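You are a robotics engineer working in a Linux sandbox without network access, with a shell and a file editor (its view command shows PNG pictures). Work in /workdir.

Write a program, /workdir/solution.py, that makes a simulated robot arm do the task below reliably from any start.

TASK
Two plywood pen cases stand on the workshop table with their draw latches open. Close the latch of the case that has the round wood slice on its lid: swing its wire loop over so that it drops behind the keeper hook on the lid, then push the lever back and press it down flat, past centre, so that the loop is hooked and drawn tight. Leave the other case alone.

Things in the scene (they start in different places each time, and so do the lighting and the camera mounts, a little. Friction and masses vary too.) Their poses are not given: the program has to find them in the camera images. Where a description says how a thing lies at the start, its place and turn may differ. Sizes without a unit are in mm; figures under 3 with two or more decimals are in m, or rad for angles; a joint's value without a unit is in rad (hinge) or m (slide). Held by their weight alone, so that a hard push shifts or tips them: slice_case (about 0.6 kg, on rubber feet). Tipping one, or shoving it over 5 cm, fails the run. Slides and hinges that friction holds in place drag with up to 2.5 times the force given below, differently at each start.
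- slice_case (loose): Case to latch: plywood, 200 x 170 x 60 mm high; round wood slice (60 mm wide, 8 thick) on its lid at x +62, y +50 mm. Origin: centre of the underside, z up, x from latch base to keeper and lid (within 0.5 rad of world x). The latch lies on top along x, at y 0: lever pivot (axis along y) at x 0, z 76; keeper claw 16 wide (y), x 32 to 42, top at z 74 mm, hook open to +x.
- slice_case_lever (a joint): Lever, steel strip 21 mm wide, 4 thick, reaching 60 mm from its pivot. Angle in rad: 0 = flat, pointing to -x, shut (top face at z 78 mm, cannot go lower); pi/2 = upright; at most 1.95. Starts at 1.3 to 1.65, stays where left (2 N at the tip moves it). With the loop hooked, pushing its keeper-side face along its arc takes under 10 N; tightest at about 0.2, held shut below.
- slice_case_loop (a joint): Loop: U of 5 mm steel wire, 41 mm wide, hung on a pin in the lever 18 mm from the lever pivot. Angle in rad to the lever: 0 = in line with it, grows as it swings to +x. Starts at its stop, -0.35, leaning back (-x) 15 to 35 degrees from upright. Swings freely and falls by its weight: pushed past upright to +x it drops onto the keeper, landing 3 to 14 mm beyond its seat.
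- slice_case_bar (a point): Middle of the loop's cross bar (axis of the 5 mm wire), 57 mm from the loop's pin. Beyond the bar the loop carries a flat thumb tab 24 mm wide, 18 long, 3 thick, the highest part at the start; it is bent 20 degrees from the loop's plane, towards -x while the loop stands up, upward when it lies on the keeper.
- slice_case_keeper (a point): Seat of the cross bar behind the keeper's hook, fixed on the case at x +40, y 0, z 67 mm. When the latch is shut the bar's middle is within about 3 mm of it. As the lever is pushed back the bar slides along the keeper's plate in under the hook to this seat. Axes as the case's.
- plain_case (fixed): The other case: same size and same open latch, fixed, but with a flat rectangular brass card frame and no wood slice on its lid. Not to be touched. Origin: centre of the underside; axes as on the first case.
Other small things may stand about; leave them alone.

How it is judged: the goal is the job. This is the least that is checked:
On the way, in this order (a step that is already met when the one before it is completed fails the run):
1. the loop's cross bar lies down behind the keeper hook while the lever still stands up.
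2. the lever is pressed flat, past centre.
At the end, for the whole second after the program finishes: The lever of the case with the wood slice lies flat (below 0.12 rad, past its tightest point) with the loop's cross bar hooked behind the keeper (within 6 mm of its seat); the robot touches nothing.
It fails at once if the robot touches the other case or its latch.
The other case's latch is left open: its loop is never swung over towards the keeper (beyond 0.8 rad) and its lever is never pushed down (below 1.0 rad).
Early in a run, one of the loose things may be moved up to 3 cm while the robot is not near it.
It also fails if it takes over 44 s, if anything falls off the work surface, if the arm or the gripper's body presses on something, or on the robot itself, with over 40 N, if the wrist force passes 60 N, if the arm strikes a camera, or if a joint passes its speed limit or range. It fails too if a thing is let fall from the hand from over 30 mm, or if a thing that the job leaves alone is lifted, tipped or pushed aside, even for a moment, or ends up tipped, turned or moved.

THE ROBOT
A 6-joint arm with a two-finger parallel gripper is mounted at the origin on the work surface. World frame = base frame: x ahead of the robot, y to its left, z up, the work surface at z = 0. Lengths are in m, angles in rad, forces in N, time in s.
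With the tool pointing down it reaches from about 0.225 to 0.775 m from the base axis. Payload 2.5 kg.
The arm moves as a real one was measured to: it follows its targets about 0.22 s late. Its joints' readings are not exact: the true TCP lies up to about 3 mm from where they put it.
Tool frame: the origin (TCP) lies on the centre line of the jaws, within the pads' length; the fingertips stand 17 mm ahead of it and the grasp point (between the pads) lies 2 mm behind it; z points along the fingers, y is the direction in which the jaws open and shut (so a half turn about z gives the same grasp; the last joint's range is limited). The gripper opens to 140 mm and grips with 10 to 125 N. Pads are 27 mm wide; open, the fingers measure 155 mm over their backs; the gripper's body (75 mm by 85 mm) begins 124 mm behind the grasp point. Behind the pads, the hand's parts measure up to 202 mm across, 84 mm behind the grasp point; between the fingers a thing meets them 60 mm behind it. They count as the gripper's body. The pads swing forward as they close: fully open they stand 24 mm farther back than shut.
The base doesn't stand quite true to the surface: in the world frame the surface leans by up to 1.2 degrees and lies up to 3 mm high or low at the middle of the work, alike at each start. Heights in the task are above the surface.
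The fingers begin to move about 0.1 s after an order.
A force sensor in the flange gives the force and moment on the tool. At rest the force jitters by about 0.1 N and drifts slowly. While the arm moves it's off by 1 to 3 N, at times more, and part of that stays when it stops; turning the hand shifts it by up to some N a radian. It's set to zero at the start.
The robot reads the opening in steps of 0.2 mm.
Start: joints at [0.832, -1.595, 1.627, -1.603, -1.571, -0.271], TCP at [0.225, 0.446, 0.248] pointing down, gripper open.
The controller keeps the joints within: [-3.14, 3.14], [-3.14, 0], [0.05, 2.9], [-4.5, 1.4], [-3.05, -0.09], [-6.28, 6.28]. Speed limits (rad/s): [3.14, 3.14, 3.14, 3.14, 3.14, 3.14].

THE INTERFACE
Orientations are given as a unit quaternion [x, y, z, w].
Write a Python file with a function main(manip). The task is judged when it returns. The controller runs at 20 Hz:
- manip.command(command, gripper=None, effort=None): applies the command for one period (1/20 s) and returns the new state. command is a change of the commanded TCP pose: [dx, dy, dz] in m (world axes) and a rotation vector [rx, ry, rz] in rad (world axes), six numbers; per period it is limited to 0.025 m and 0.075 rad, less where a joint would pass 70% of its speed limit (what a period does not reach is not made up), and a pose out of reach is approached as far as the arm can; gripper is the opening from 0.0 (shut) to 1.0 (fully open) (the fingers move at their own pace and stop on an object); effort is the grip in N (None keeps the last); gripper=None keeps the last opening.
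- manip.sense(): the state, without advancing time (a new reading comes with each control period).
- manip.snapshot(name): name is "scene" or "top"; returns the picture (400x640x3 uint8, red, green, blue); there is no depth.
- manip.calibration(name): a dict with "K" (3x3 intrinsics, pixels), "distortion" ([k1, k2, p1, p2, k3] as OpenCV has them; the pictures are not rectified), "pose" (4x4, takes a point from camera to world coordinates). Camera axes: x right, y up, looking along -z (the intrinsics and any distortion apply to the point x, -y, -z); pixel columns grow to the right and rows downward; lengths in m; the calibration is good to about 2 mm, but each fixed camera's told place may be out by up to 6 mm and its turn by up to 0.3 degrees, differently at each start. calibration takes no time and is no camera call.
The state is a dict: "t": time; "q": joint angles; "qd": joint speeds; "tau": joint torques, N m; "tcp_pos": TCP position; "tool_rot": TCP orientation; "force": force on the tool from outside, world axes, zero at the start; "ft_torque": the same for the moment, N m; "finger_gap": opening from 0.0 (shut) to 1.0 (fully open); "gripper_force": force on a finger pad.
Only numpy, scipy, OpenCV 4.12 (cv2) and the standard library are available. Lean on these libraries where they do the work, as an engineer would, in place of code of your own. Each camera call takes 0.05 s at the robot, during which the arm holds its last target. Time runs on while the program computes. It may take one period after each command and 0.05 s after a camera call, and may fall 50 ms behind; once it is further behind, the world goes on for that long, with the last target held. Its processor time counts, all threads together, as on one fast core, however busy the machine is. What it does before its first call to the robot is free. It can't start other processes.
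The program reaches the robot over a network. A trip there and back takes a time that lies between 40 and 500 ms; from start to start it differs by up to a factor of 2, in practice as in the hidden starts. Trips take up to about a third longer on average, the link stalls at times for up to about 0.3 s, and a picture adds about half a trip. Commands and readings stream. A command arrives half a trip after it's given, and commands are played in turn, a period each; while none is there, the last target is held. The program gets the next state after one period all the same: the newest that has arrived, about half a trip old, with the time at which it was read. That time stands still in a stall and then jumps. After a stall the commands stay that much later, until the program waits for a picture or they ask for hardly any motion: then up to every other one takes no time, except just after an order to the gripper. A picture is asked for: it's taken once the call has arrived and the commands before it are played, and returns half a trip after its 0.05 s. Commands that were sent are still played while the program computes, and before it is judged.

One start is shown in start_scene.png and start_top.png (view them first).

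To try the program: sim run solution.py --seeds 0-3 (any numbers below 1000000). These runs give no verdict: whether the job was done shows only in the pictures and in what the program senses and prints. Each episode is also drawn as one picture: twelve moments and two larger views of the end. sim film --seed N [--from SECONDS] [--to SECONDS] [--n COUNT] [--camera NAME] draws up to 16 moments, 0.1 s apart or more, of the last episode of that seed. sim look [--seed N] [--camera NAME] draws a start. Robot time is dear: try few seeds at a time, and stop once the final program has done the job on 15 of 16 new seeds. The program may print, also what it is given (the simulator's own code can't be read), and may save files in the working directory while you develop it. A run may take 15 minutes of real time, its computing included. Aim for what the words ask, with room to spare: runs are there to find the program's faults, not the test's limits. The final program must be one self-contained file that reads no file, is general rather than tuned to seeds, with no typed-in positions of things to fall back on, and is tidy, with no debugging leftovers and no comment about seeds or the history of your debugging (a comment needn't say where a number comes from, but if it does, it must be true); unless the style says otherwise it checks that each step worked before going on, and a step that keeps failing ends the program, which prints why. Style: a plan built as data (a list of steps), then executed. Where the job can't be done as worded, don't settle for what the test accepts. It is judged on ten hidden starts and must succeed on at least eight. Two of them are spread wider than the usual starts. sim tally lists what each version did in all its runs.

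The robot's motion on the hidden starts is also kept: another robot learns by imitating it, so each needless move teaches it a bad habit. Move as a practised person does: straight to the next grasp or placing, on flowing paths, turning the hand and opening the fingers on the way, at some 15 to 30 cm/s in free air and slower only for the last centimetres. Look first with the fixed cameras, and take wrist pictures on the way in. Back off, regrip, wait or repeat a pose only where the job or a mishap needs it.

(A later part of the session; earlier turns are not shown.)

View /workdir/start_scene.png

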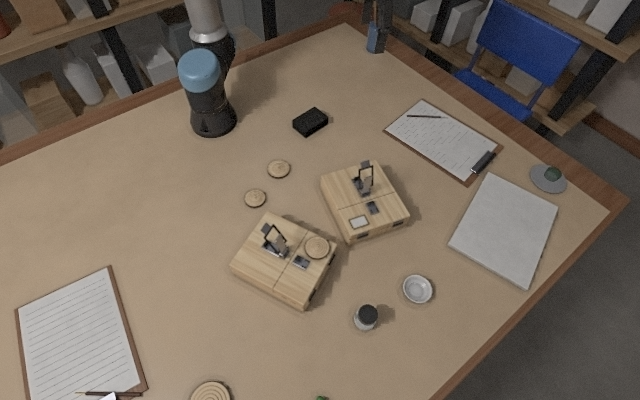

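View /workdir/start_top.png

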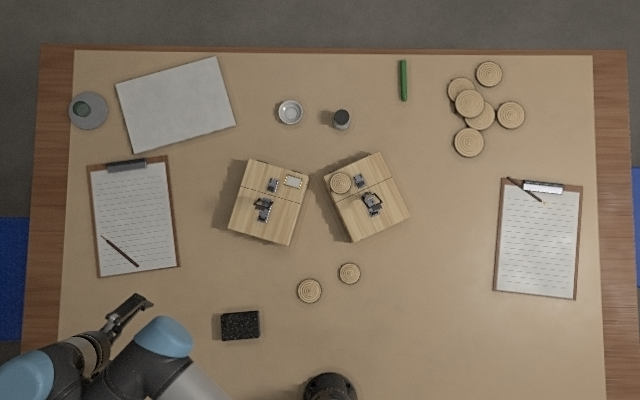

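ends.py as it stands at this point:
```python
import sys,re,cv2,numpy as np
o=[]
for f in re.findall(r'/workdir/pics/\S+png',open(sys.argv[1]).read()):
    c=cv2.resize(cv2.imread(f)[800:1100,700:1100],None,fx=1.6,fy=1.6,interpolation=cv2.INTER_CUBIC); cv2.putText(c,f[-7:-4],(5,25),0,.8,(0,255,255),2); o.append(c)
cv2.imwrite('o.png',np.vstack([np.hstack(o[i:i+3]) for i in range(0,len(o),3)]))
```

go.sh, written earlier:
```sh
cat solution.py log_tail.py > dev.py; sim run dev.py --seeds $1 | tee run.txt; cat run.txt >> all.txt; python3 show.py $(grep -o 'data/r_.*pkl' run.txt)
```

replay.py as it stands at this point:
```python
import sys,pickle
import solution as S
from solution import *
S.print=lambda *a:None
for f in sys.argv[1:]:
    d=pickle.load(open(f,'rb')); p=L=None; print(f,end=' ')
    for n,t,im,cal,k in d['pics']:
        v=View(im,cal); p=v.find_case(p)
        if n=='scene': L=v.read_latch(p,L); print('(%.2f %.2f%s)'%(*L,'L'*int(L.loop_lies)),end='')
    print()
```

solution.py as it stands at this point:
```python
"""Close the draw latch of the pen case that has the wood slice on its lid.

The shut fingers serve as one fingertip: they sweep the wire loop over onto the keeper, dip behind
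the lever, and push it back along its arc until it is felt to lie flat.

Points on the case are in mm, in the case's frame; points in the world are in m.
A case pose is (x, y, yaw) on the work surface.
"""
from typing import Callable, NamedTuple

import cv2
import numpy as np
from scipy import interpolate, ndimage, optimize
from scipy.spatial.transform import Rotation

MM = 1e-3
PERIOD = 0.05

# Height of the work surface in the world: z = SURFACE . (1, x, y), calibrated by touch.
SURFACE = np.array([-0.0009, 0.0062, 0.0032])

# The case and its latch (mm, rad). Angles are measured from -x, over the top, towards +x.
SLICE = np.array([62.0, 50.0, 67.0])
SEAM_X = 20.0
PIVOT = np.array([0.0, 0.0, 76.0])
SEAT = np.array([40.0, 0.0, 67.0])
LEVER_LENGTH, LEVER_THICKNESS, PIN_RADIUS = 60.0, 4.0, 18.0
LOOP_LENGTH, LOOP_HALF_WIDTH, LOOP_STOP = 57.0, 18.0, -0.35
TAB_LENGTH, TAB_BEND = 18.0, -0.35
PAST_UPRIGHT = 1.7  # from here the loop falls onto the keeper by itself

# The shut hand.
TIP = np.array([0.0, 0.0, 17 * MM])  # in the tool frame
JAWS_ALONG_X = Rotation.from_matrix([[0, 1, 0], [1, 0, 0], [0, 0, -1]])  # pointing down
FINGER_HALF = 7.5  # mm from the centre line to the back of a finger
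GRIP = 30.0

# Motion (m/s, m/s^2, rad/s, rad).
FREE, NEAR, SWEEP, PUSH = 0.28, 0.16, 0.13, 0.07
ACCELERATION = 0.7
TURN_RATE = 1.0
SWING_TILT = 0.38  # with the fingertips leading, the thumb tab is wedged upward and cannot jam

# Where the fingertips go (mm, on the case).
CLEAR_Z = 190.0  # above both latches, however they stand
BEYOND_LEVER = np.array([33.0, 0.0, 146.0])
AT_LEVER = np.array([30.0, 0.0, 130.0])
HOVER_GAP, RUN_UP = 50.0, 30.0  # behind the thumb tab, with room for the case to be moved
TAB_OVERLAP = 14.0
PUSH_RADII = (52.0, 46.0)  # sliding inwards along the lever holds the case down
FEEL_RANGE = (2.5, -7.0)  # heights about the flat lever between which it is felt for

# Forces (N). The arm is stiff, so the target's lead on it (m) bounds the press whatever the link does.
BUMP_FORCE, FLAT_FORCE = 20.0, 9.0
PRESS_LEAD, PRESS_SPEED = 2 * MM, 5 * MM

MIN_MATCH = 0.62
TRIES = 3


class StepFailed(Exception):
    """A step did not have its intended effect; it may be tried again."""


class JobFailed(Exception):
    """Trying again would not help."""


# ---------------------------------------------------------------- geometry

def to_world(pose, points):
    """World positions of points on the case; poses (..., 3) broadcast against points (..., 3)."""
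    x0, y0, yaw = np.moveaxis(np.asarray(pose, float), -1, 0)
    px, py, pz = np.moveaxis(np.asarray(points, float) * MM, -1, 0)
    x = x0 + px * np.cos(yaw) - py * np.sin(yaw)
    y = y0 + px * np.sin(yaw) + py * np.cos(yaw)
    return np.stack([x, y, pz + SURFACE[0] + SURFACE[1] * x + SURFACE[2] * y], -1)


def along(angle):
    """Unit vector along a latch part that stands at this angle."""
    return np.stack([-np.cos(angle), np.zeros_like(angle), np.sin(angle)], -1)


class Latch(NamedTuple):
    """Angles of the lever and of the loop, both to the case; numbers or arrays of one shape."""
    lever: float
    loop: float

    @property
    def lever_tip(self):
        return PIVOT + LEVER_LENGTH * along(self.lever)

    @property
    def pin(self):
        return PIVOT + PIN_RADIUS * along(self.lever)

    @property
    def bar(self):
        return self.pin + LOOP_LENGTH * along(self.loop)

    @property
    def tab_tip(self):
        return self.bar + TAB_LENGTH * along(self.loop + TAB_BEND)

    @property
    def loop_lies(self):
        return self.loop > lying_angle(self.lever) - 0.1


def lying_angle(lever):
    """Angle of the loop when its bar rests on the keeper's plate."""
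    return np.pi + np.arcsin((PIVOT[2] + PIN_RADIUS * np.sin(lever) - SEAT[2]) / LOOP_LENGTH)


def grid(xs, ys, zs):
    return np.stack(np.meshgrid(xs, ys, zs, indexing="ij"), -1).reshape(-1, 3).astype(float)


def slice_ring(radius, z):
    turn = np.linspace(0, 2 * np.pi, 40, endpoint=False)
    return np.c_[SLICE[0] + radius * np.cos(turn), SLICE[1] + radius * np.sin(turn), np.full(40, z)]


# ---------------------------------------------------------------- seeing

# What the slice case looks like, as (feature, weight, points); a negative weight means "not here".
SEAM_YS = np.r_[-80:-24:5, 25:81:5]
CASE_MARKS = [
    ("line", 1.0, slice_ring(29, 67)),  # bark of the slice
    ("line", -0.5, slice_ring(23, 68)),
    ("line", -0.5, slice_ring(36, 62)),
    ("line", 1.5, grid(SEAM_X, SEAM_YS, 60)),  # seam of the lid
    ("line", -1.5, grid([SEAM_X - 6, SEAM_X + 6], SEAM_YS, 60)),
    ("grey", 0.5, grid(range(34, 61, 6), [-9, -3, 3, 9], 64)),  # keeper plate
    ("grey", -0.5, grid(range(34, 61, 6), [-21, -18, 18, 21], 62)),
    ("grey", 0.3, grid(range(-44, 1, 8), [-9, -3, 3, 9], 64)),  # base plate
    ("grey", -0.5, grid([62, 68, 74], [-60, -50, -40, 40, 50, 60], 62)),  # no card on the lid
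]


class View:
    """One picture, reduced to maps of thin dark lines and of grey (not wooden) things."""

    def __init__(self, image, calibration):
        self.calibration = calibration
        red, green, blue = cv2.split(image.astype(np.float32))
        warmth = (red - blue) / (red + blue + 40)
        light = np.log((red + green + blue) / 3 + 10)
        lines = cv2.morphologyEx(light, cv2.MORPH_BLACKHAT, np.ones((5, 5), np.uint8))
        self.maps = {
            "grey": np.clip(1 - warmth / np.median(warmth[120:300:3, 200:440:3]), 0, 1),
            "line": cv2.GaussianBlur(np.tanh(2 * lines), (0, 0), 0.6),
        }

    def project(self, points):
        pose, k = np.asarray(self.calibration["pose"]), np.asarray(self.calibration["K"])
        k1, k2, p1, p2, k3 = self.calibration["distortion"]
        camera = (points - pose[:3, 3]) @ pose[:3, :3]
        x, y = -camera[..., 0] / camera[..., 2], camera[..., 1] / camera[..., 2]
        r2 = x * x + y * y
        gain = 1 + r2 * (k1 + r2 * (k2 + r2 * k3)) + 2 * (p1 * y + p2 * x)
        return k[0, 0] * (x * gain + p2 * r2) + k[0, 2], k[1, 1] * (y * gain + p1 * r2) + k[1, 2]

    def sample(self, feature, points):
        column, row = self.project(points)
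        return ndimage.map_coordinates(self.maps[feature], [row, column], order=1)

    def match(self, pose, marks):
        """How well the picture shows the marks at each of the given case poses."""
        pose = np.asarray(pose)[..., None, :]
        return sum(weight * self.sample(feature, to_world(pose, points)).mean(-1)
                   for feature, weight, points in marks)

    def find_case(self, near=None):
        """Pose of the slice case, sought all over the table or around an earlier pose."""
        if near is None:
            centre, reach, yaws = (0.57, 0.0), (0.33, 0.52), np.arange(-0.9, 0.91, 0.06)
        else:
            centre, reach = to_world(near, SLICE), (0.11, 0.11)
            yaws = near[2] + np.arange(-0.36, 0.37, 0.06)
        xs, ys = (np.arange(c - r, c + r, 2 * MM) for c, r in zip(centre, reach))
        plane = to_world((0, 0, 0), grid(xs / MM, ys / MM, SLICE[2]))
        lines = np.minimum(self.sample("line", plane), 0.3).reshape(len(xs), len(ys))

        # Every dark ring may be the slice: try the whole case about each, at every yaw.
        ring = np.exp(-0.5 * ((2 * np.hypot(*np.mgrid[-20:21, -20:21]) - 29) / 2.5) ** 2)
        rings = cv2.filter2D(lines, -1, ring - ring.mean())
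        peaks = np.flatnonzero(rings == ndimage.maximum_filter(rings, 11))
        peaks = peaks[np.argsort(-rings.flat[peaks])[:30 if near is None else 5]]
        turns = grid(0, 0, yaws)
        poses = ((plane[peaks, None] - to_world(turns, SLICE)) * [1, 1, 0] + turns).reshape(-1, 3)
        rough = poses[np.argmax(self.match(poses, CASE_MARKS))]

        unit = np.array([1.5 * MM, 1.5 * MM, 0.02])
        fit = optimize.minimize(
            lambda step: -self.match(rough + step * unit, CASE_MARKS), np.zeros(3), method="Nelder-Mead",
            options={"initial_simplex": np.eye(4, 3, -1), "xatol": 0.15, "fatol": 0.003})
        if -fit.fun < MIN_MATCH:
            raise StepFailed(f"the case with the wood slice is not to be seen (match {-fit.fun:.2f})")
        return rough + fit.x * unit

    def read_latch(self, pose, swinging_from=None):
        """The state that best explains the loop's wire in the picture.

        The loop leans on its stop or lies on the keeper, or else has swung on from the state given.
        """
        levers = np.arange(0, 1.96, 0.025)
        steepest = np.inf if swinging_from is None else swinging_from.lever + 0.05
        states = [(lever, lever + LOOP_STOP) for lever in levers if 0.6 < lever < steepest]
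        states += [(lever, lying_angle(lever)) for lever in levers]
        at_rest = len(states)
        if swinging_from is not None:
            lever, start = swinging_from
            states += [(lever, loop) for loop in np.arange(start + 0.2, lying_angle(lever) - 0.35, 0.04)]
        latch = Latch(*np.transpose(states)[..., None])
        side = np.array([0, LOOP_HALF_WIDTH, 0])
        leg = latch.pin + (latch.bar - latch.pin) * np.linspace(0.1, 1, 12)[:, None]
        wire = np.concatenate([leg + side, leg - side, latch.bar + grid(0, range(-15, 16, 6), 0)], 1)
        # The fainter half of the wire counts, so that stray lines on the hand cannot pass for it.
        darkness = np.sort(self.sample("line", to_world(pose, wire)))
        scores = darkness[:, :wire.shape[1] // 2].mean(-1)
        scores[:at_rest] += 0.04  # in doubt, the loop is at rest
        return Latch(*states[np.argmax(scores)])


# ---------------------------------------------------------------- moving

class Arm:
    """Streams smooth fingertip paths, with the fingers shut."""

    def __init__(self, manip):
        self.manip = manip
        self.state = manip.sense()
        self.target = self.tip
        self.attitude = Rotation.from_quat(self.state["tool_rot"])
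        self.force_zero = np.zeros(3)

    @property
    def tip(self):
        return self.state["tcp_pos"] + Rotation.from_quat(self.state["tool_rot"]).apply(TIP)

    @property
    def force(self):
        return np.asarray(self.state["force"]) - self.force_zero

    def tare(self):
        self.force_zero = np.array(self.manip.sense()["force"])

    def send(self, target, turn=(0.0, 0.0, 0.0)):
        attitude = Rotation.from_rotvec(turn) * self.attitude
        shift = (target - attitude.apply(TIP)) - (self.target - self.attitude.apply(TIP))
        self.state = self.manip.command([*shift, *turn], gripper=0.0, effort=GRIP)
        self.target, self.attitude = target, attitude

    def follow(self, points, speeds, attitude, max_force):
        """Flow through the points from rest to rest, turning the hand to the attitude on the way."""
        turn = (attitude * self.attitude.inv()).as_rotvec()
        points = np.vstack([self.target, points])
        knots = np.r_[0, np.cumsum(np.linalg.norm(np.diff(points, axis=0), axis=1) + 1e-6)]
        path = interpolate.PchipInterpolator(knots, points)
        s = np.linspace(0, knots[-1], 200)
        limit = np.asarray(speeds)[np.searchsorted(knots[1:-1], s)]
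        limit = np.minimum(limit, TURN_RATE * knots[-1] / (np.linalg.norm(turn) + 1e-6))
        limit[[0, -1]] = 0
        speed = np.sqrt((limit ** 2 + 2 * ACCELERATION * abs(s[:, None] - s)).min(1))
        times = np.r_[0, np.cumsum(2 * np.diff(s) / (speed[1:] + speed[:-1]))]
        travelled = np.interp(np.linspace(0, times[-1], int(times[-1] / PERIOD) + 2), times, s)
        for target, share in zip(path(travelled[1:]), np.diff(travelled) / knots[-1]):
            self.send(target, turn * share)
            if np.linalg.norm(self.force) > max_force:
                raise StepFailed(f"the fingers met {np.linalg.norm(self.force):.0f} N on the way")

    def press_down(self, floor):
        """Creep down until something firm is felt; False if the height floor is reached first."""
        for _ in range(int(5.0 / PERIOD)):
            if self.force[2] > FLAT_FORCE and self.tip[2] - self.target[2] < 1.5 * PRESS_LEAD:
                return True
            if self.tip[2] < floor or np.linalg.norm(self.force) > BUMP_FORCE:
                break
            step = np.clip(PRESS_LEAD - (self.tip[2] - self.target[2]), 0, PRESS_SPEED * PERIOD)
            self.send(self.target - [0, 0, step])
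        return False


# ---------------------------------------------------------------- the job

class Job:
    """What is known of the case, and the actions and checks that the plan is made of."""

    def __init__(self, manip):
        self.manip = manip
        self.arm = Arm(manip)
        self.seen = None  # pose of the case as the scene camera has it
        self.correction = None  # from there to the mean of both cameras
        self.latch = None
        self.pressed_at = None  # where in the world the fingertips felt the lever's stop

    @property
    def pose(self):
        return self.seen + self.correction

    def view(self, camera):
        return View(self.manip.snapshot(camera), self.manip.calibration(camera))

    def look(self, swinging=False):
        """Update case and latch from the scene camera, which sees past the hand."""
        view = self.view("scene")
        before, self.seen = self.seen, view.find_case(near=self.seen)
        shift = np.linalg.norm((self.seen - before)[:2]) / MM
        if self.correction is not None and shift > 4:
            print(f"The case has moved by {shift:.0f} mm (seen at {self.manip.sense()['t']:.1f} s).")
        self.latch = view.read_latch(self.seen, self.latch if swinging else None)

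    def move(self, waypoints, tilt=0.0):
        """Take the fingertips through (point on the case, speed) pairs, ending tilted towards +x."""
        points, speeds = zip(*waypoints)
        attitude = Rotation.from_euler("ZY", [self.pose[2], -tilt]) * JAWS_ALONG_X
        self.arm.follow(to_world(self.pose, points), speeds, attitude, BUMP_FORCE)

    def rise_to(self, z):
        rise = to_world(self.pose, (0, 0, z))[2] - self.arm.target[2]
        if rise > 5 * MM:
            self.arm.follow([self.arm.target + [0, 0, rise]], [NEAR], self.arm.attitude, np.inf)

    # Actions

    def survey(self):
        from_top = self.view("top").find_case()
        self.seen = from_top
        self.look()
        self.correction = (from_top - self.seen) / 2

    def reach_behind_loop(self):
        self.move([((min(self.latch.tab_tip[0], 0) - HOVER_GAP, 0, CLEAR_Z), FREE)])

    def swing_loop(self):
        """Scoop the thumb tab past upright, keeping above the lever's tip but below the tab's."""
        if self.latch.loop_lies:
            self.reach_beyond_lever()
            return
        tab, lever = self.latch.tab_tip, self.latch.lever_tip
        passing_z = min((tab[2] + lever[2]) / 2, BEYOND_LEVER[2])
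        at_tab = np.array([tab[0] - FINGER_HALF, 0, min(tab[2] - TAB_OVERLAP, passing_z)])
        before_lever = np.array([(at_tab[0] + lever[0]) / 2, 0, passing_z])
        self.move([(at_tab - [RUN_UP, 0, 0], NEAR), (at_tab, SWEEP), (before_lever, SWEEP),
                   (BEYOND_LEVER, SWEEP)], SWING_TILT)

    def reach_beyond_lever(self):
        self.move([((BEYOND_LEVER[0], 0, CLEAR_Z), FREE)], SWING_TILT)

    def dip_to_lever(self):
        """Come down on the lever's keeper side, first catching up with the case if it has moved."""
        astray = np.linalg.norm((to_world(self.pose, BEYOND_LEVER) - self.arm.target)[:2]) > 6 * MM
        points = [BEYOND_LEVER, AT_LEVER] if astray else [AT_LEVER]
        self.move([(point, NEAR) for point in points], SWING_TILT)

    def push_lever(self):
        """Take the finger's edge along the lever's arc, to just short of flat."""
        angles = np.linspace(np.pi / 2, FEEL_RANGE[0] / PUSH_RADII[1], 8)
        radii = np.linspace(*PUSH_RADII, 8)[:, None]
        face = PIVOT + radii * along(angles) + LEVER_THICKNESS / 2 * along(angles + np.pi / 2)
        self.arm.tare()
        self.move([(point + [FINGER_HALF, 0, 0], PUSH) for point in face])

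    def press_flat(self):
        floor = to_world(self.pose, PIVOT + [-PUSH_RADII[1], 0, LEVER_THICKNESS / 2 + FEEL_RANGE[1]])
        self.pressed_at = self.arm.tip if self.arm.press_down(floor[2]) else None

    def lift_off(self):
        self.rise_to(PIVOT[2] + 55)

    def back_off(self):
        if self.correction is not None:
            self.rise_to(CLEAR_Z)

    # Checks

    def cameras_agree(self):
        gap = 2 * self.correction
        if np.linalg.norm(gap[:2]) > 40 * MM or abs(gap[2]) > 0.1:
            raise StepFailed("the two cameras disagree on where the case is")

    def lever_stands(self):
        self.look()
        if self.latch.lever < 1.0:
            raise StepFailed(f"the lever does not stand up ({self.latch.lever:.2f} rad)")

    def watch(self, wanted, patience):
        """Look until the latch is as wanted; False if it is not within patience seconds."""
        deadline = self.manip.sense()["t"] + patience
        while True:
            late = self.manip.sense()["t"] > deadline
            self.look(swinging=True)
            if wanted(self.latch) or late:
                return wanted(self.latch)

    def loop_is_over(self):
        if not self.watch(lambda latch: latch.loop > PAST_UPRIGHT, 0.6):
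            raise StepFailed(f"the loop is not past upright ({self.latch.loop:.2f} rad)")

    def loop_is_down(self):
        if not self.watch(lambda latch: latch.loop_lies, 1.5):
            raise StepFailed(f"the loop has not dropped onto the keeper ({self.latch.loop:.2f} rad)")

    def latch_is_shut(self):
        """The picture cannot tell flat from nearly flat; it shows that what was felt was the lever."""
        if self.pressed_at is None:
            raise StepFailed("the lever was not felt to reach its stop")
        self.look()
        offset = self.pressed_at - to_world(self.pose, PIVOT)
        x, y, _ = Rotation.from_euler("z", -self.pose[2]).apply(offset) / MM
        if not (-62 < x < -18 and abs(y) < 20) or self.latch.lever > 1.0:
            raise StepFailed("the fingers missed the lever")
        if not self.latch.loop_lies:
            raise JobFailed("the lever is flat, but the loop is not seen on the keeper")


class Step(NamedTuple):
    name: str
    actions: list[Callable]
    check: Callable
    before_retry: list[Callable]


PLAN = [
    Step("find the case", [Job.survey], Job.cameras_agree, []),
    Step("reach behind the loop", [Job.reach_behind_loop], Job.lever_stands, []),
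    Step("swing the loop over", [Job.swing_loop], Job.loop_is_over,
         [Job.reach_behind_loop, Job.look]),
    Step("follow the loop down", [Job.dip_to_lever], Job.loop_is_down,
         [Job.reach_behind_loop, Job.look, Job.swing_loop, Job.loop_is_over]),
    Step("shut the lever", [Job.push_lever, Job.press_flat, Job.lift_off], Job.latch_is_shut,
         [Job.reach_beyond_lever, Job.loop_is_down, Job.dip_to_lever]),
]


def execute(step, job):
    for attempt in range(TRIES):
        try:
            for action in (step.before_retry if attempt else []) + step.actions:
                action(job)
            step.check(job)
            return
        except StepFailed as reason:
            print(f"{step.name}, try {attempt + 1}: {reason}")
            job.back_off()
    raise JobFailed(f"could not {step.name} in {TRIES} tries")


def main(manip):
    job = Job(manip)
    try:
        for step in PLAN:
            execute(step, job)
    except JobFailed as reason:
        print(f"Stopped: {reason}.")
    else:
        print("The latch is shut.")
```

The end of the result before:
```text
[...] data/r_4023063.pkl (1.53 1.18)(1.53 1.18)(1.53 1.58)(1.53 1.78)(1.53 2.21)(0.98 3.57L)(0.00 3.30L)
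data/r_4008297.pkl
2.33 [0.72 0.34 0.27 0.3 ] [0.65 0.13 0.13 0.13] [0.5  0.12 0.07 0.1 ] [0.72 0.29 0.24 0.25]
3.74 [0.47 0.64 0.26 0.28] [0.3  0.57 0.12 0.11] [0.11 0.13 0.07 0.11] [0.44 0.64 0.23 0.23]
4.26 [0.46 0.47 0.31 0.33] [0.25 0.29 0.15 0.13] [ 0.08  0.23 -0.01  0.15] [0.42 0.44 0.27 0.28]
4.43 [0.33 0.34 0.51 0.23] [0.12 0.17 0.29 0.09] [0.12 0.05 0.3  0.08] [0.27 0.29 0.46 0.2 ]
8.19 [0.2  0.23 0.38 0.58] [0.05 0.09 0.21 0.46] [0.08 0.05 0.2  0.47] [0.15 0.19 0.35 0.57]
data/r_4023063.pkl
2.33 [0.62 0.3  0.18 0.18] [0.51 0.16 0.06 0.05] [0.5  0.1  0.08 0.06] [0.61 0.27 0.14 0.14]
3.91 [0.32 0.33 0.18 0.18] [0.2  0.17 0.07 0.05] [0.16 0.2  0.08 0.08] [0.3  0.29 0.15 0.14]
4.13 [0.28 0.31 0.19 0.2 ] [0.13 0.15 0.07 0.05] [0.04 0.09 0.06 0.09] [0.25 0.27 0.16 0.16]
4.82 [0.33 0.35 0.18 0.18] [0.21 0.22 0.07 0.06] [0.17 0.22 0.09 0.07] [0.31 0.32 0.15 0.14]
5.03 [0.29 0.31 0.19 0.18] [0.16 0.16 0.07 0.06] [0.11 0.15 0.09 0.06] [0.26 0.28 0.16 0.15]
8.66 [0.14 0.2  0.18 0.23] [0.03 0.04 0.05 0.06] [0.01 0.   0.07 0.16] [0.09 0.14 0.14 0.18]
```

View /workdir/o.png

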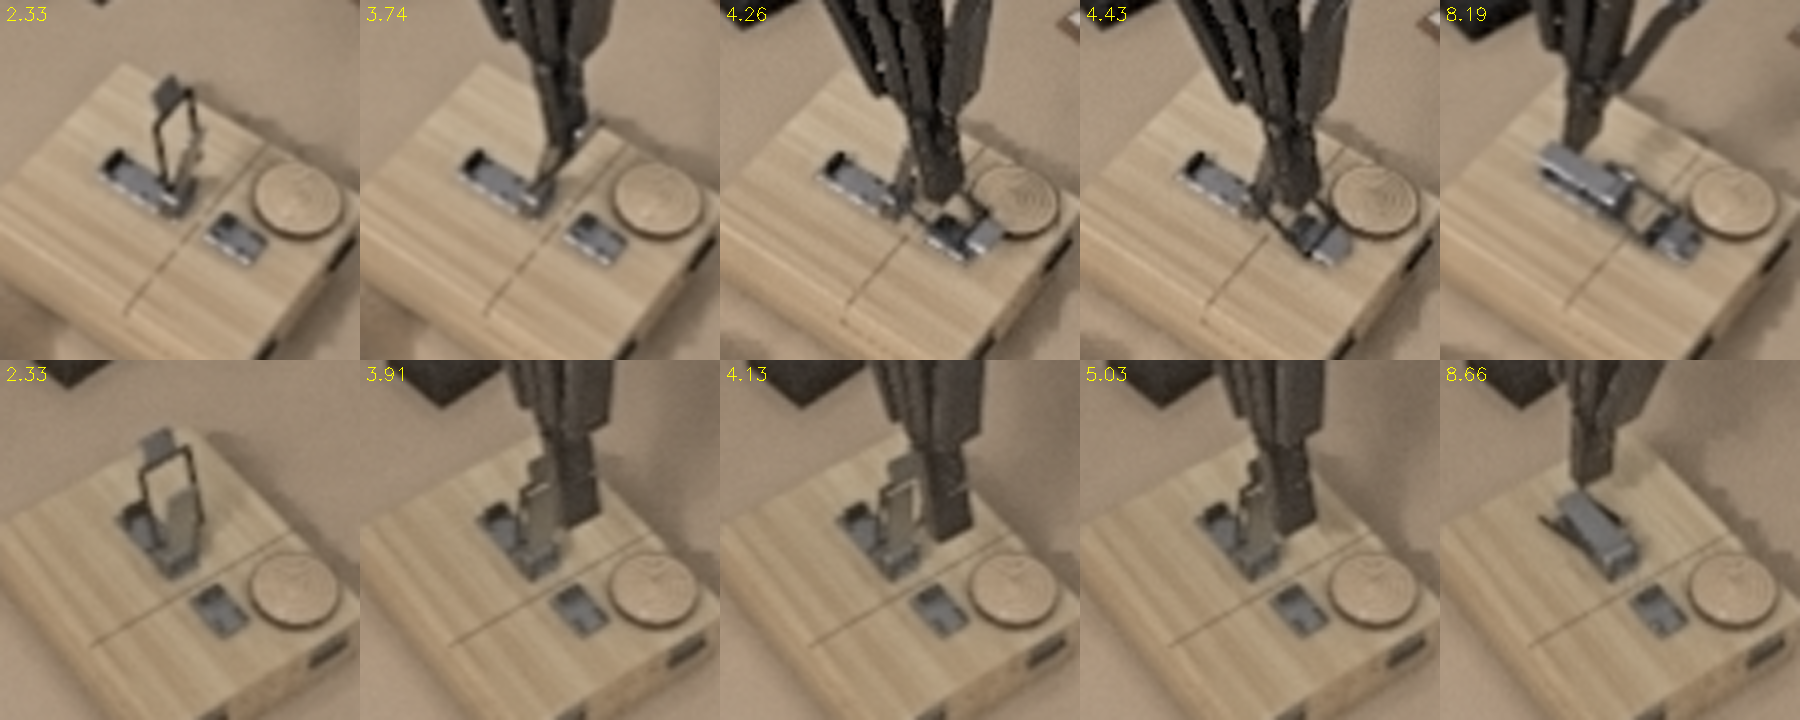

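```bash
cd /workdir; python3 - <<'E'
s=open('solution.py').read()
def rep(a,b):
    global s
    assert s.count(a)==1,a
    s=s.replace(a,b)
def between(a,b,new):
    global s
    i=s.index(a);j=s.index(b,i); s=s[:i]+new+s[j:]
between("    def read_latch","\n\n# ---",'''    def fit_wire(self, pose, levers, loops):
        """Of the given latch states, the one whose wire shows best in the picture: (score, state)."""
        levers, loops = np.broadcast_arrays(levers, loops)
        latch = Latch(levers[:, None], loops[:, None])
        side = np.array([0, LOOP_HALF_WIDTH, 0])
        leg = latch.pin + (latch.bar - latch.pin) * np.linspace(0.1, 1, 12)[:, None]
        wire = np.concatenate([leg + side, leg - side, latch.bar + grid(0, range(-15, 16, 6), 0)], 1)
        # The fainter half of the wire counts, so that stray lines on the hand cannot pass for it.
        darkness = np.sort(self.sample("line", to_world(pose, wire)))
        scores = darkness[:, :wire.shape[1] // 2].mean(-1)
        best = np.argmax(scores)
        return scores[best], Latch(levers[best], loops[best])

    def fit_lying_wire(self, pose):
        return self.fit_wire(pose, LEVER_ANGLES, lying_angle(LEVER_ANGLES))

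    def read_latch(self, pose, bare_keeper, swinging_from=None):
        """State of the latch: the loop leans on its stop, lies on the keeper, or is in mid-swing.

        It is only taken to lie if it clearly outscores bare_keeper, the score with no loop there.
        """
        steepest = np.inf if swinging_from is None else max(swinging_from.lever + 0.05, 1.0)
        levers = LEVER_ANGLES[(LEVER_ANGLES > 0.6) & (LEVER_ANGLES < steepest)]
        fits = [self.fit_wire(pose, levers, levers + LOOP_STOP)]
        score, latch = self.fit_lying_wire(pose)
        if score > bare_keeper + MIN_WIRE_GAIN:
            fits.append((score + MIN_WIRE_GAIN, latch))  # once plainly there, it wins a close call
        if swinging_from is not None:
            lever, loop = swinging_from
            start = loop if loop > PAST_UPRIGHT else lever + LOOP_STOP
            loops = np.arange(start + 0.2, lying_angle(lever) - 0.35, 0.04)
            if len(loops):
                score, latch = self.fit_wire(pose, lever, loops)
                if score > MIN_WIRE:
                    fits.append((score, latch))
        return max(fits)[1]
''')
rep("MIN_MATCH = 0.62\nTRIES = 3","# Least picture scores to believe in the case, a swinging loop, and a loop on the keeper.\nMIN_MATCH, MIN_WIRE, MIN_WIRE_GAIN = 0.62, 0.24, 0.08\n\nTRIES = 3")
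rep("LOOP_LENGTH, LOOP_HALF","LEVER_ANGLES = np.arange(0, 1.96, 0.025)\nLOOP_LENGTH, LOOP_HALF")
rep("        self.latch = None\n","        self.bare_keeper = None  # wire score of the keeper before the loop lies on it\n        self.latch = None\n")
rep("if self.correction is not None and shift","if shift")
rep("view.read_latch(self.seen, self.latch if","view.read_latch(self.seen, self.bare_keeper, self.latch if")
rep('''        self.seen = from_top
        self.look()
        self.correction = (from_top - self.seen) / 2
''','''        view = self.view("scene")
        self.seen = view.find_case(near=from_top)
        self.correction = (from_top - self.seen) / 2
        self.bare_keeper, _ = view.fit_lying_wire(self.seen)
        self.latch = view.read_latch(self.seen, self.bare_keeper)
''')
rep("def along(",'''def to_case(pose, point):
    """Where a point of the world is on the case."""
    return Rotation.from_euler("z", -pose[2]).apply(point - to_world(pose, (0, 0, 0))) / MM


def along(''')
rep("[30.0, 0.0, 130.0]","[30.0, 0.0, 134.0]")
rep("PUSH_RADII = (52.0, 46.0)  # sliding inwards along the lever holds the case down","PUSH_RADII = np.array([54, 51, 49, 48, 47, 46.5, 46, 46])  # sliding inwards holds the case down")
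s=s.replace("PUSH_RADII[1]","PUSH_RADII[-1]")
rep("PUSH_RADII[-1], 8)\n        radii = np.linspace(*PUSH_RADII, 8)[:, None]\n","PUSH_RADII[-1], len(PUSH_RADII))\n")
rep("PIVOT + radii *","PIVOT + PUSH_RADII[:, None] *")
rep('''        self.arm.tare()
        self.move([(point + [FINGER_HALF, 0, 0], PUSH) for point in face])
''','''        line_up = [(AT_LEVER - [7, 0, 1], NEAR)]
        arc = [(point + [FINGER_HALF, 0, 0], PUSH) for point in face]
        x = to_case(self.pose, self.arm.target)[0]
        self.arm.tare()
        self.move([(point, speed) for point, speed in line_up + arc if point[0] < max(x, 0)])
''')
between("        offset = self.pressed_at","\n\nclass Step(",'''        if not self.latch.loop_lies:
            raise JobFailed("the lever is pushed back, but the loop is not seen on the keeper")
        x, y, _ = to_case(self.pose, self.pressed_at)
        if not (-LEVER_LENGTH < x < -PIN_RADIUS and abs(y) < 20) or self.latch.lever > 1.0:
            raise StepFailed("the fingers missed the lever")
''')
rep("PAST_UPRIGHT, 0.6)","PAST_UPRIGHT, 0.8)");rep("loop_lies, 1.5)","loop_lies, 1.0)")
open('solution.py','w').write(s)
r=open('replay.py').read().replace("p=L=None","p=L=b=None").replace("L=v.read_latch(p,L); print('(%.2f %.2f%s)'%(*L,'L'*int(L.loop_lies))","g=v.fit_lying_wire(p)[0]; b=b or g; L=v.read_latch(p,b,L); print('(%.2f %.2f%s %+.2f)'%(*L,'L'*int(L.loop_lies),g-b)").replace("d['pics']:","d['pics'][:12]:")
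open('replay.py','w').write(r)
E
python3 replay.py data/r_*; bash go.sh 409-410;  F=$(grep -o 'data/r_.*pkl' run.txt); python3 replay.py $F
```

View /workdir/o.png

```text
data/r_3937941.pkl (1.33 0.98 +0.00)(1.33 0.98 -0.01)(1.33 2.22 -0.00)(0.08 3.32L +0.42)
data/r_3958382.pkl (1.33 0.98 +0.00)(1.33 0.98 +0.00)(1.33 1.66 +0.01)(1.33 1.90 +0.00)(1.35 3.63L +0.25)(0.78 3.53L +0.16)
data/r_4008297.pkl (1.62 1.27 +0.00)(1.62 1.27 -0.01)(1.62 1.96 -0.02)(1.62 3.28 +0.02)(1.65 3.63L +0.15)(0.43 3.43L +0.34)
data/r_4023063.pkl (1.53 1.18 +0.00)(1.53 1.18 -0.01)(1.55 1.20 -0.00)(0.75 0.40 +0.00)(0.75 0.40 -0.00)(0.75 0.40 +0.00)(0.65 0.30 -0.01)
data/r_4035468.pkl (1.38 1.02 +0.00)(1.38 1.02 +0.01)(1.40 1.05 +0.01)(1.43 1.08 +0.01)(1.45 1.10 +0.03)(1.43 1.08 +0.03)(1.38 1.02 +0.02)(1.38 2.07 +0.02)(1.28 3.62L +0.20)(1.30 3.62L +0.21)(0.10 3.33L +0.56)
data/r_4089234.pkl (1.38 1.02 +0.00)(1.38 1.02 -0.01)(1.38 2.51 +0.01)(1.35 3.63L +0.27)(0.33 3.40L +0.52)
data/r_4114183.pkl (1.60 1.25 +0.00)(1.60 1.25 -0.00)(1.60 2.05 -0.01)(0.20 3.36L +0.41)
data/r_4144309.pkl (1.35 1.00 +0.00)(1.35 1.00 -0.01)(1.35 2.04 -0.01)(1.35 2.32 +0.03)(1.35 2.76 +0.26)(1.40 3.63L +0.33)(1.35 3.63L +0.49)(1.35 3.63L +0.51)(0.08 3.32L +0.31)(0.03 3.31L +0.34)(0.08 3.32L +0.32)
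data/r_4144984.pkl (1.48 1.12 +0.00)(1.45 1.10 +0.01)(1.45 2.06 +0.01)(0.95 3.57L +0.56)(0.53 3.46L +0.38)(0.50 3.46L +0.36)(0.55 3.47L +0.37)(0.48 3.45L +0.37)(0.53 3.46L +0.37)(0.58 3.48L +0.37)(0.60 3.48L +0.38)
data/r_4208286.pkl (1.62 1.27 +0.00)(1.62 1.27 -0.00)(1.62 1.92 -0.01)(1.62 1.27 -0.01)(1.62 2.56 +0.05)(1.62 3.04 +0.26)(1.50 3.63L +0.67)(1.50 3.63L +0.65)(0.25 3.38L +0.53)
data/r_4209065.pkl (1.35 1.00 +0.00)(1.35 1.00 +0.00)(1.35 2.04 +0.01)(1.25 3.62L +0.35)(0.20 3.36L +0.47)
data/r_4273720.pkl (1.65 1.30 +0.00)(1.65 1.30 +0.01)(1.65 1.74 +0.00)(1.65 1.94 -0.00)(1.65 2.26 -0.00)(1.65 2.86 +0.01)(1.62 3.63L +0.50)(1.62 3.63L +0.50)(0.35 3.41L +0.48)
data/r_4302721.pkl (1.38 1.02 +0.00)(1.38 1.02 +0.03)(1.38 1.83 +0.03)(1.38 2.27 +0.06)(1.38 2.75 +0.11)(1.95 3.61L +0.13)(0.00 3.30L +0.50)
seed 409: ran (9.45 s, 0.07 s of it while the program computed)
  peaks (forces smoothed over 0.04 s; joint_speed as a share of its limit): {'wrist_N': 18.72, 'joint_speed': 0.4}
  printed:
    The case has moved by 29 mm (seen at 4.2 s).
    The latch is shut.
    data/r_4008297.pkl
seed 410: ran (14.22 s, 0.16 s of it while the program computed)
  peaks (forces smoothed over 0.04 s; joint_speed as a share of its limit): {'wrist_N': 22.41, 'joint_speed': 0.33}
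  printed:
    The case has moved by 19 mm (seen at 3.9 s).
    swing the loop over, try 1: the loop is not past upright (0.38 rad)
    The latch is shut.
    data/r_4023063.pkl
seed 409 drawn, picture: /workdir/pics/film_43_409.png
seed 410 drawn, picture: /workdir/pics/film_43_410.png
2 run
data/r_4008297.pkl [[0.0, -0.0], [0.0, 0.0], [-15.0, 25.0], [0.0, -0.0], [-1.0, 1.0]]
data/r_4023063.pkl [[-0.0, 1.0], [-18.0, 2.0], [-0.0, 0.0], [0.0, 0.0], [0.0, 0.0], [-0.0, -0.0], [-0.0, -0.0], [0.0, 0.0], [0.0, -0.0], [0.0, -0.0], [-0.0, 1.0]]
data/r_4008297.pkl (1.62 1.27 +0.00)(1.62 1.27 -0.01)(1.62 1.96 -0.02)(1.65 1.30 +0.03)(1.65 3.63L +0.17)(0.33 3.40L +0.29)
data/r_4023063.pkl (1.53 1.18 +0.00)(1.53 1.18 -0.01)(1.55 1.20 -0.00)(0.75 0.40 +0.00)(0.75 0.40 +0.00)(0.75 0.40 -0.00)(0.73 0.38 +0.01)(0.78 0.43 -0.01)(0.62 0.28 -0.00)(0.62 2.59 +0.01)(1.48 3.63L +0.10)
```

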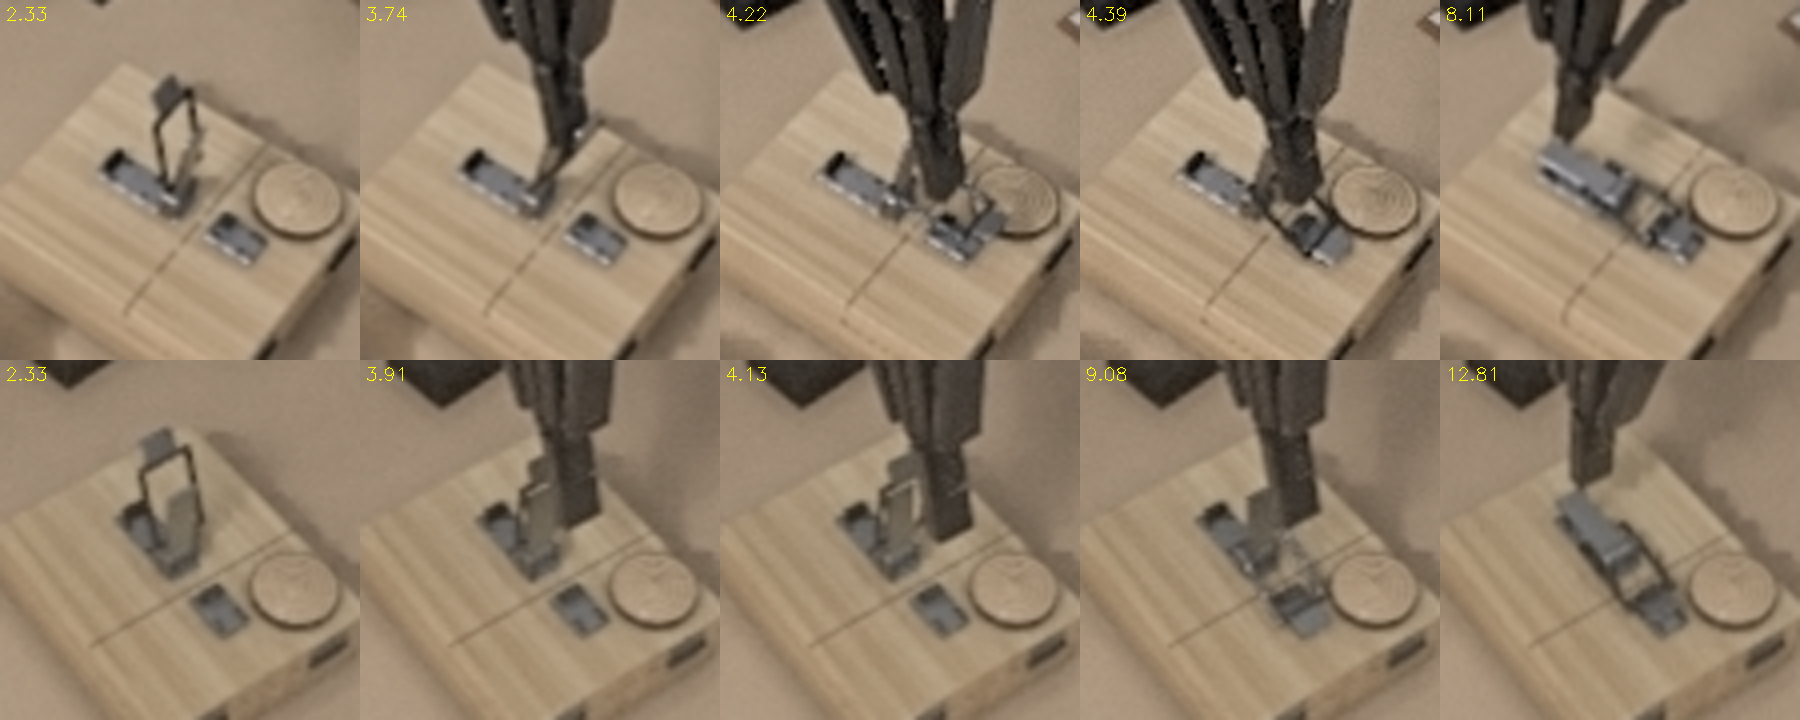

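```bash
cd /workdir; cat > t6.py <<'E'
import sys,pickle,glob
from solution import *
np.set_printoptions(precision=2,suppress=True,linewidth=170)
for f in sorted(glob.glob('data/r_*')):
    d=pickle.load(open(f,'rb')); p=None; R=[]
    for n,t,im,cal,k in d['pics'][:13]:
        v=View(im,cal); p=v.find_case(p)
        if n=='top': continue
        l,g=v.maps['line'],v.maps['grey']; r=[]
        for m in (l,l+.5*g,l+g):
            v.maps['line']=m; r.append(v.fit_lying_wire(p)[0])
        R.append(r)
    R=np.array(R); print(f); print((R-R[0]).T[:,1:])
E
python3 t6.py
```

```text
data/r_3937941.pkl
[[-0.01 -0.    0.42]
 [-0.    0.01  0.56]
 [-0.01  0.01  0.57]]
data/r_3958382.pkl
[[ 0.    0.01  0.    0.25  0.16]
 [ 0.    0.01  0.01  0.31  0.27]
 [ 0.    0.   -0.    0.36  0.36]]
data/r_4008297.pkl
[[-0.01 -0.02  0.03  0.17  0.29]
 [ 0.   -0.01  0.07  0.26  0.34]
 [ 0.01 -0.    0.15  0.36  0.41]]
data/r_4023063.pkl
[[-0.01 -0.    0.    0.   -0.    0.01 -0.01 -0.    0.01  0.1   0.44]
 [-0.    0.01  0.02  0.02  0.01  0.02  0.    0.01  0.03  0.27  0.48]
 [-0.    0.01  0.03  0.03  0.02  0.03  0.01  0.    0.05  0.36  0.48]]
data/r_4035468.pkl
[[0.01 0.01 0.01 0.03 0.03 0.02 0.02 0.2  0.21 0.56]
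 [0.01 0.01 0.01 0.01 0.01 0.01 0.02 0.32 0.33 0.58]
 [0.01 0.01 0.01 0.01 0.01 0.01 0.02 0.37 0.38 0.57]]
data/r_4089234.pkl
[[-0.01  0.01  0.27  0.52]
 [-0.01  0.02  0.39  0.54]
 [-0.01  0.03  0.48  0.53]]
data/r_4114183.pkl
[[-0.   -0.01  0.41]
 [ 0.01 -0.01  0.49]
 [ 0.    0.    0.49]]
data/r_4144309.pkl
[[-0.01 -0.01  0.03  0.26  0.33  0.49  0.51  0.31  0.34  0.32  0.31]
 [-0.02 -0.01  0.07  0.43  0.47  0.55  0.56  0.45  0.48  0.45  0.45]
 [-0.03 -0.02  0.07  0.53  0.53  0.55  0.57  0.55  0.57  0.55  0.55]]
data/r_4144984.pkl
[[0.01 0.01 0.56 0.38 0.36 0.37 0.37 0.37 0.37 0.38 0.37]
 [0.01 0.01 0.6  0.53 0.52 0.53 0.53 0.52 0.52 0.53 0.52]
 [0.01 0.01 0.63 0.65 0.65 0.66 0.65 0.64 0.65 0.66 0.65]]
data/r_4208286.pkl
[[-0.   -0.01 -0.01  0.05  0.26  0.67  0.65  0.53]
 [-0.01 -0.01 -0.02  0.11  0.38  0.71  0.71  0.61]
 [-0.01 -0.01 -0.02  0.17  0.5   0.68  0.68  0.67]]
data/r_4209065.pkl
[[ 0.    0.01  0.35  0.47]
 [-0.    0.01  0.48  0.56]
 [ 0.01  0.02  0.56  0.6 ]]
data/r_4273720.pkl
[[ 0.01  0.   -0.   -0.    0.01  0.5   0.5   0.48]
 [ 0.01  0.01  0.01 -0.    0.07  0.6   0.6   0.61]
 [ 0.01  0.01  0.   -0.01  0.12  0.64  0.63  0.65]]
data/r_4302721.pkl
[[0.03 0.03 0.06 0.11 0.13 0.5 ]
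 [0.01 0.02 0.07 0.12 0.28 0.53]
 [0.01 0.02 0.07 0.14 0.34 0.57]]
```

```bash
cd /workdir; python3 - <<'E'
s=open('solution.py').read()
def rep(a,b):
    global s
    assert s.count(a)==1,a
    s=s.replace(a,b)
def between(a,b,new):
    global s
    i=s.index(a);j=s.index(b,i); s=s[:i]+new+s[j:]
between("        self.maps = {","\n    def project",'''        lines = cv2.GaussianBlur(np.tanh(2 * lines), (0, 0), 0.6)
        grey = np.clip(1 - warmth / np.median(warmth[120:300:3, 200:440:3]), 0, 1)
        self.maps = {"line": lines, "grey": grey, "steel": lines + grey}
''')
rep("pose, levers, loops):",'pose, levers, loops, feature="line"):')
rep('np.sort(self.sample("line",','np.sort(self.sample(feature,')
rep("np.broadcast_arrays(levers, loops)","np.broadcast_arrays(np.atleast_1d(levers), loops)")
between("    def fit_lying_wire","\n\n# ---",'''    def steel_on_keeper(self, pose):
        """How much wire, dark or gleaming, shows where the loop would lie."""
        return self.fit_wire(pose, LEVER_ANGLES, lying_angle(LEVER_ANGLES), "steel")[0]

    def read_latch(self, pose, bare_keeper, last=None, swinging=False):
        """State of the latch: the loop lies on the keeper, leans on its stop, or is in mid-swing.

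        bare_keeper is what steel_on_keeper gave with no loop there.
        """
        if self.steel_on_keeper(pose) > bare_keeper + MIN_LYING_GAIN:
            score, latch = self.fit_wire(pose, LEVER_ANGLES, lying_angle(LEVER_ANGLES))
        else:
            levers = LEVER_ANGLES[LEVER_ANGLES > 0.6]
            score, latch = self.fit_wire(pose, levers, levers + LOOP_STOP)
            if last is not None and (swinging or score < MIN_STANDING):  # no clear view: keep the lever
                score, latch = self.fit_wire(pose, last.lever, last.lever + LOOP_STOP)
        if swinging:
            start = last.loop if last.loop > PAST_UPRIGHT else last.lever + LOOP_STOP
            loops = np.arange(start + 0.2, lying_angle(last.lever) - 0.35, 0.04)
            if len(loops):
                swing_score, swing = self.fit_wire(pose, last.lever, loops)
                if swing_score > max(MIN_SWINGING, score + 0.06):
                    return swing
        return latch
''')
between("# Least picture","\nTRIES",'''# Least picture scores to believe in the case, and in a standing, swinging or lying loop.
MIN_MATCH, MIN_STANDING, MIN_SWINGING, MIN_LYING_GAIN = 0.62, 0.4, 0.24, 0.2
''')
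rep("self.latch if swinging else None)","self.latch, swinging)")
rep("self.bare_keeper, _ = view.fit_lying_wire(","self.bare_keeper = view.steel_on_keeper(")
between("        x, y, _ = to_case","            raise StepFailed(\"the fingers missed",'''        x, y, z = to_case(self.pose, self.pressed_at)
        beside = not (-LEVER_LENGTH < x < -PIN_RADIUS and abs(y) < 20)
        beneath = z < PIVOT[2] and self.latch.lever > 1.0
        if beside or beneath:
''')
open('solution.py','w').write(s)
r=open('replay.py').read().replace("v.fit_lying_wire(p)[0]","v.steel_on_keeper(p)").replace("(p,b,L)","(p,b,L,t>d['pics'][2][1] and t<d['pics'][-1][1])")
open('replay.py','w').write(r)
E
python3 replay.py data/r_*; sim run solution.py --seeds 410 > f1.txt; sim run solution.py --seeds 500-504 >> f1.txt; grep -v drawn f1.txt; python3 ends.py f1.txt
```

View /workdir/o.png

```text
data/r_3937941.pkl (1.33 0.98 +0.00)(1.33 0.98 -0.01)(1.33 2.22 +0.01)(0.08 3.32L +0.57)
data/r_3958382.pkl (1.33 0.98 +0.00)(1.33 0.98 +0.00)(1.33 1.66 +0.00)(1.33 1.90 -0.00)(1.35 3.63L +0.36)(0.78 3.53L +0.36)
data/r_4008297.pkl (1.62 1.27 +0.00)(1.62 1.27 +0.01)(1.62 1.96 -0.00)(1.62 1.27 +0.15)(1.65 3.63L +0.36)(0.33 3.40L +0.41)
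data/r_4023063.pkl (1.53 1.18 +0.00)(1.53 1.18 -0.00)(1.53 1.18 +0.01)(1.53 1.18 +0.03)(1.53 1.18 +0.03)(1.53 1.18 +0.02)(1.53 1.18 +0.03)(1.53 1.62 +0.01)(1.53 2.02 +0.00)(1.53 2.46 +0.05)(1.48 3.63L +0.36)
data/r_4035468.pkl (1.38 1.02 +0.00)(1.38 1.02 +0.01)(1.38 1.02 +0.01)(1.38 1.02 +0.01)(1.38 1.02 +0.01)(1.38 1.02 +0.01)(1.38 1.02 +0.01)(1.38 2.07 +0.02)(1.28 3.62L +0.37)(1.30 3.62L +0.38)(0.10 3.33L +0.57)
data/r_4089234.pkl (1.38 1.02 +0.00)(1.38 1.02 -0.01)(1.38 2.51 +0.03)(1.35 3.63L +0.48)(0.33 3.40L +0.53)
data/r_4114183.pkl (1.60 1.25 +0.00)(1.60 1.25 +0.00)(1.60 2.05 +0.00)(0.20 3.36L +0.49)
data/r_4144309.pkl (1.35 1.00 +0.00)(1.35 1.00 -0.03)(1.35 2.04 -0.02)(1.35 2.32 +0.07)(1.35 2.76 +0.53)(1.40 3.63L +0.53)(1.35 3.63L +0.55)(1.35 3.63L +0.57)(0.08 3.32L +0.55)(0.03 3.31L +0.57)(0.08 3.32L +0.55)
data/r_4144984.pkl (1.48 1.12 +0.00)(1.45 1.10 +0.01)(1.45 2.06 +0.01)(0.95 3.57L +0.63)(0.53 3.46L +0.65)(0.50 3.46L +0.65)(0.55 3.47L +0.66)(0.48 3.45L +0.65)(0.53 3.46L +0.64)(0.58 3.48L +0.65)(0.60 3.48L +0.66)
data/r_4208286.pkl (1.62 1.27 +0.00)(1.75 1.40 -0.01)(1.75 1.88 -0.01)(1.75 1.40 -0.02)(1.75 2.52 +0.17)(1.75 2.96 +0.50)(1.50 3.63L +0.68)(1.50 3.63L +0.68)(0.25 3.38L +0.67)
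data/r_4209065.pkl (1.35 1.00 +0.00)(1.35 1.00 +0.01)(1.35 2.04 +0.02)(1.25 3.62L +0.56)(0.20 3.36L +0.60)
data/r_4273720.pkl (1.65 1.30 +0.00)(1.65 1.30 +0.01)(1.65 1.74 +0.01)(1.65 1.94 +0.00)(1.65 2.26 -0.01)(1.65 2.86 +0.12)(1.62 3.63L +0.64)(1.62 3.63L +0.63)(0.35 3.41L +0.65)
data/r_4302721.pkl (1.38 1.02 +0.00)(1.38 1.02 +0.01)(1.38 1.83 +0.02)(1.38 2.27 +0.07)(1.38 2.75 +0.14)(1.95 3.61L +0.34)(0.00 3.30L +0.57)
seed 410: ran (13.62 s, 0.05 s of it while the program computed)
  peaks (forces smoothed over 0.04 s; joint_speed as a share of its limit): {'wrist_N': 22.13, 'joint_speed': 0.33}
  printed:
    The case has moved by 19 mm (seen at 3.9 s).
    swing the loop over, try 1: the loop is not past upright (1.18 rad)
    The latch is shut.
1 run
seed 500: ran (10.9 s, 0.09 s of it while the program computed)
  peaks (forces smoothed over 0.04 s; joint_speed as a share of its limit): {'wrist_N': 17.97, 'joint_speed': 0.29}
  printed:
    The case has moved by 20 mm (seen at 3.4 s).
    The latch is shut.
seed 501: ran (9.17 s, 0.11 s of it while the program computed)
  peaks (forces smoothed over 0.04 s; joint_speed as a share of its limit): {'wrist_N': 19.69, 'joint_speed': 0.36}
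  printed:
    The case has moved by 29 mm (seen at 4.1 s).
    The latch is shut.
seed 502: ran (10.87 s, 0.09 s of it while the program computed)
  peaks (forces smoothed over 0.04 s; joint_speed as a share of its limit): {'wrist_N': 16.54, 'joint_speed': 0.28}
  printed:
    The case has moved by 19 mm (seen at 3.6 s).
    The latch is shut.
seed 503: ran (10.44 s, 0.09 s of it while the program computed)
  peaks (forces smoothed over 0.04 s; joint_speed as a share of its limit): {'wrist_N': 16.05, 'joint_speed': 0.29}
  printed:
    The case has moved by 27 mm (seen at 3.4 s).
    The latch is shut.
seed 504: ran (10.96 s, 0.07 s of it while the program computed)
  peaks (forces smoothed over 0.04 s; joint_speed as a share of its limit): {'wrist_N': 20.35, 'joint_speed': 0.33}
  printed:
    The case has moved by 21 mm (seen at 3.4 s).
    The latch is shut.
5 run
```

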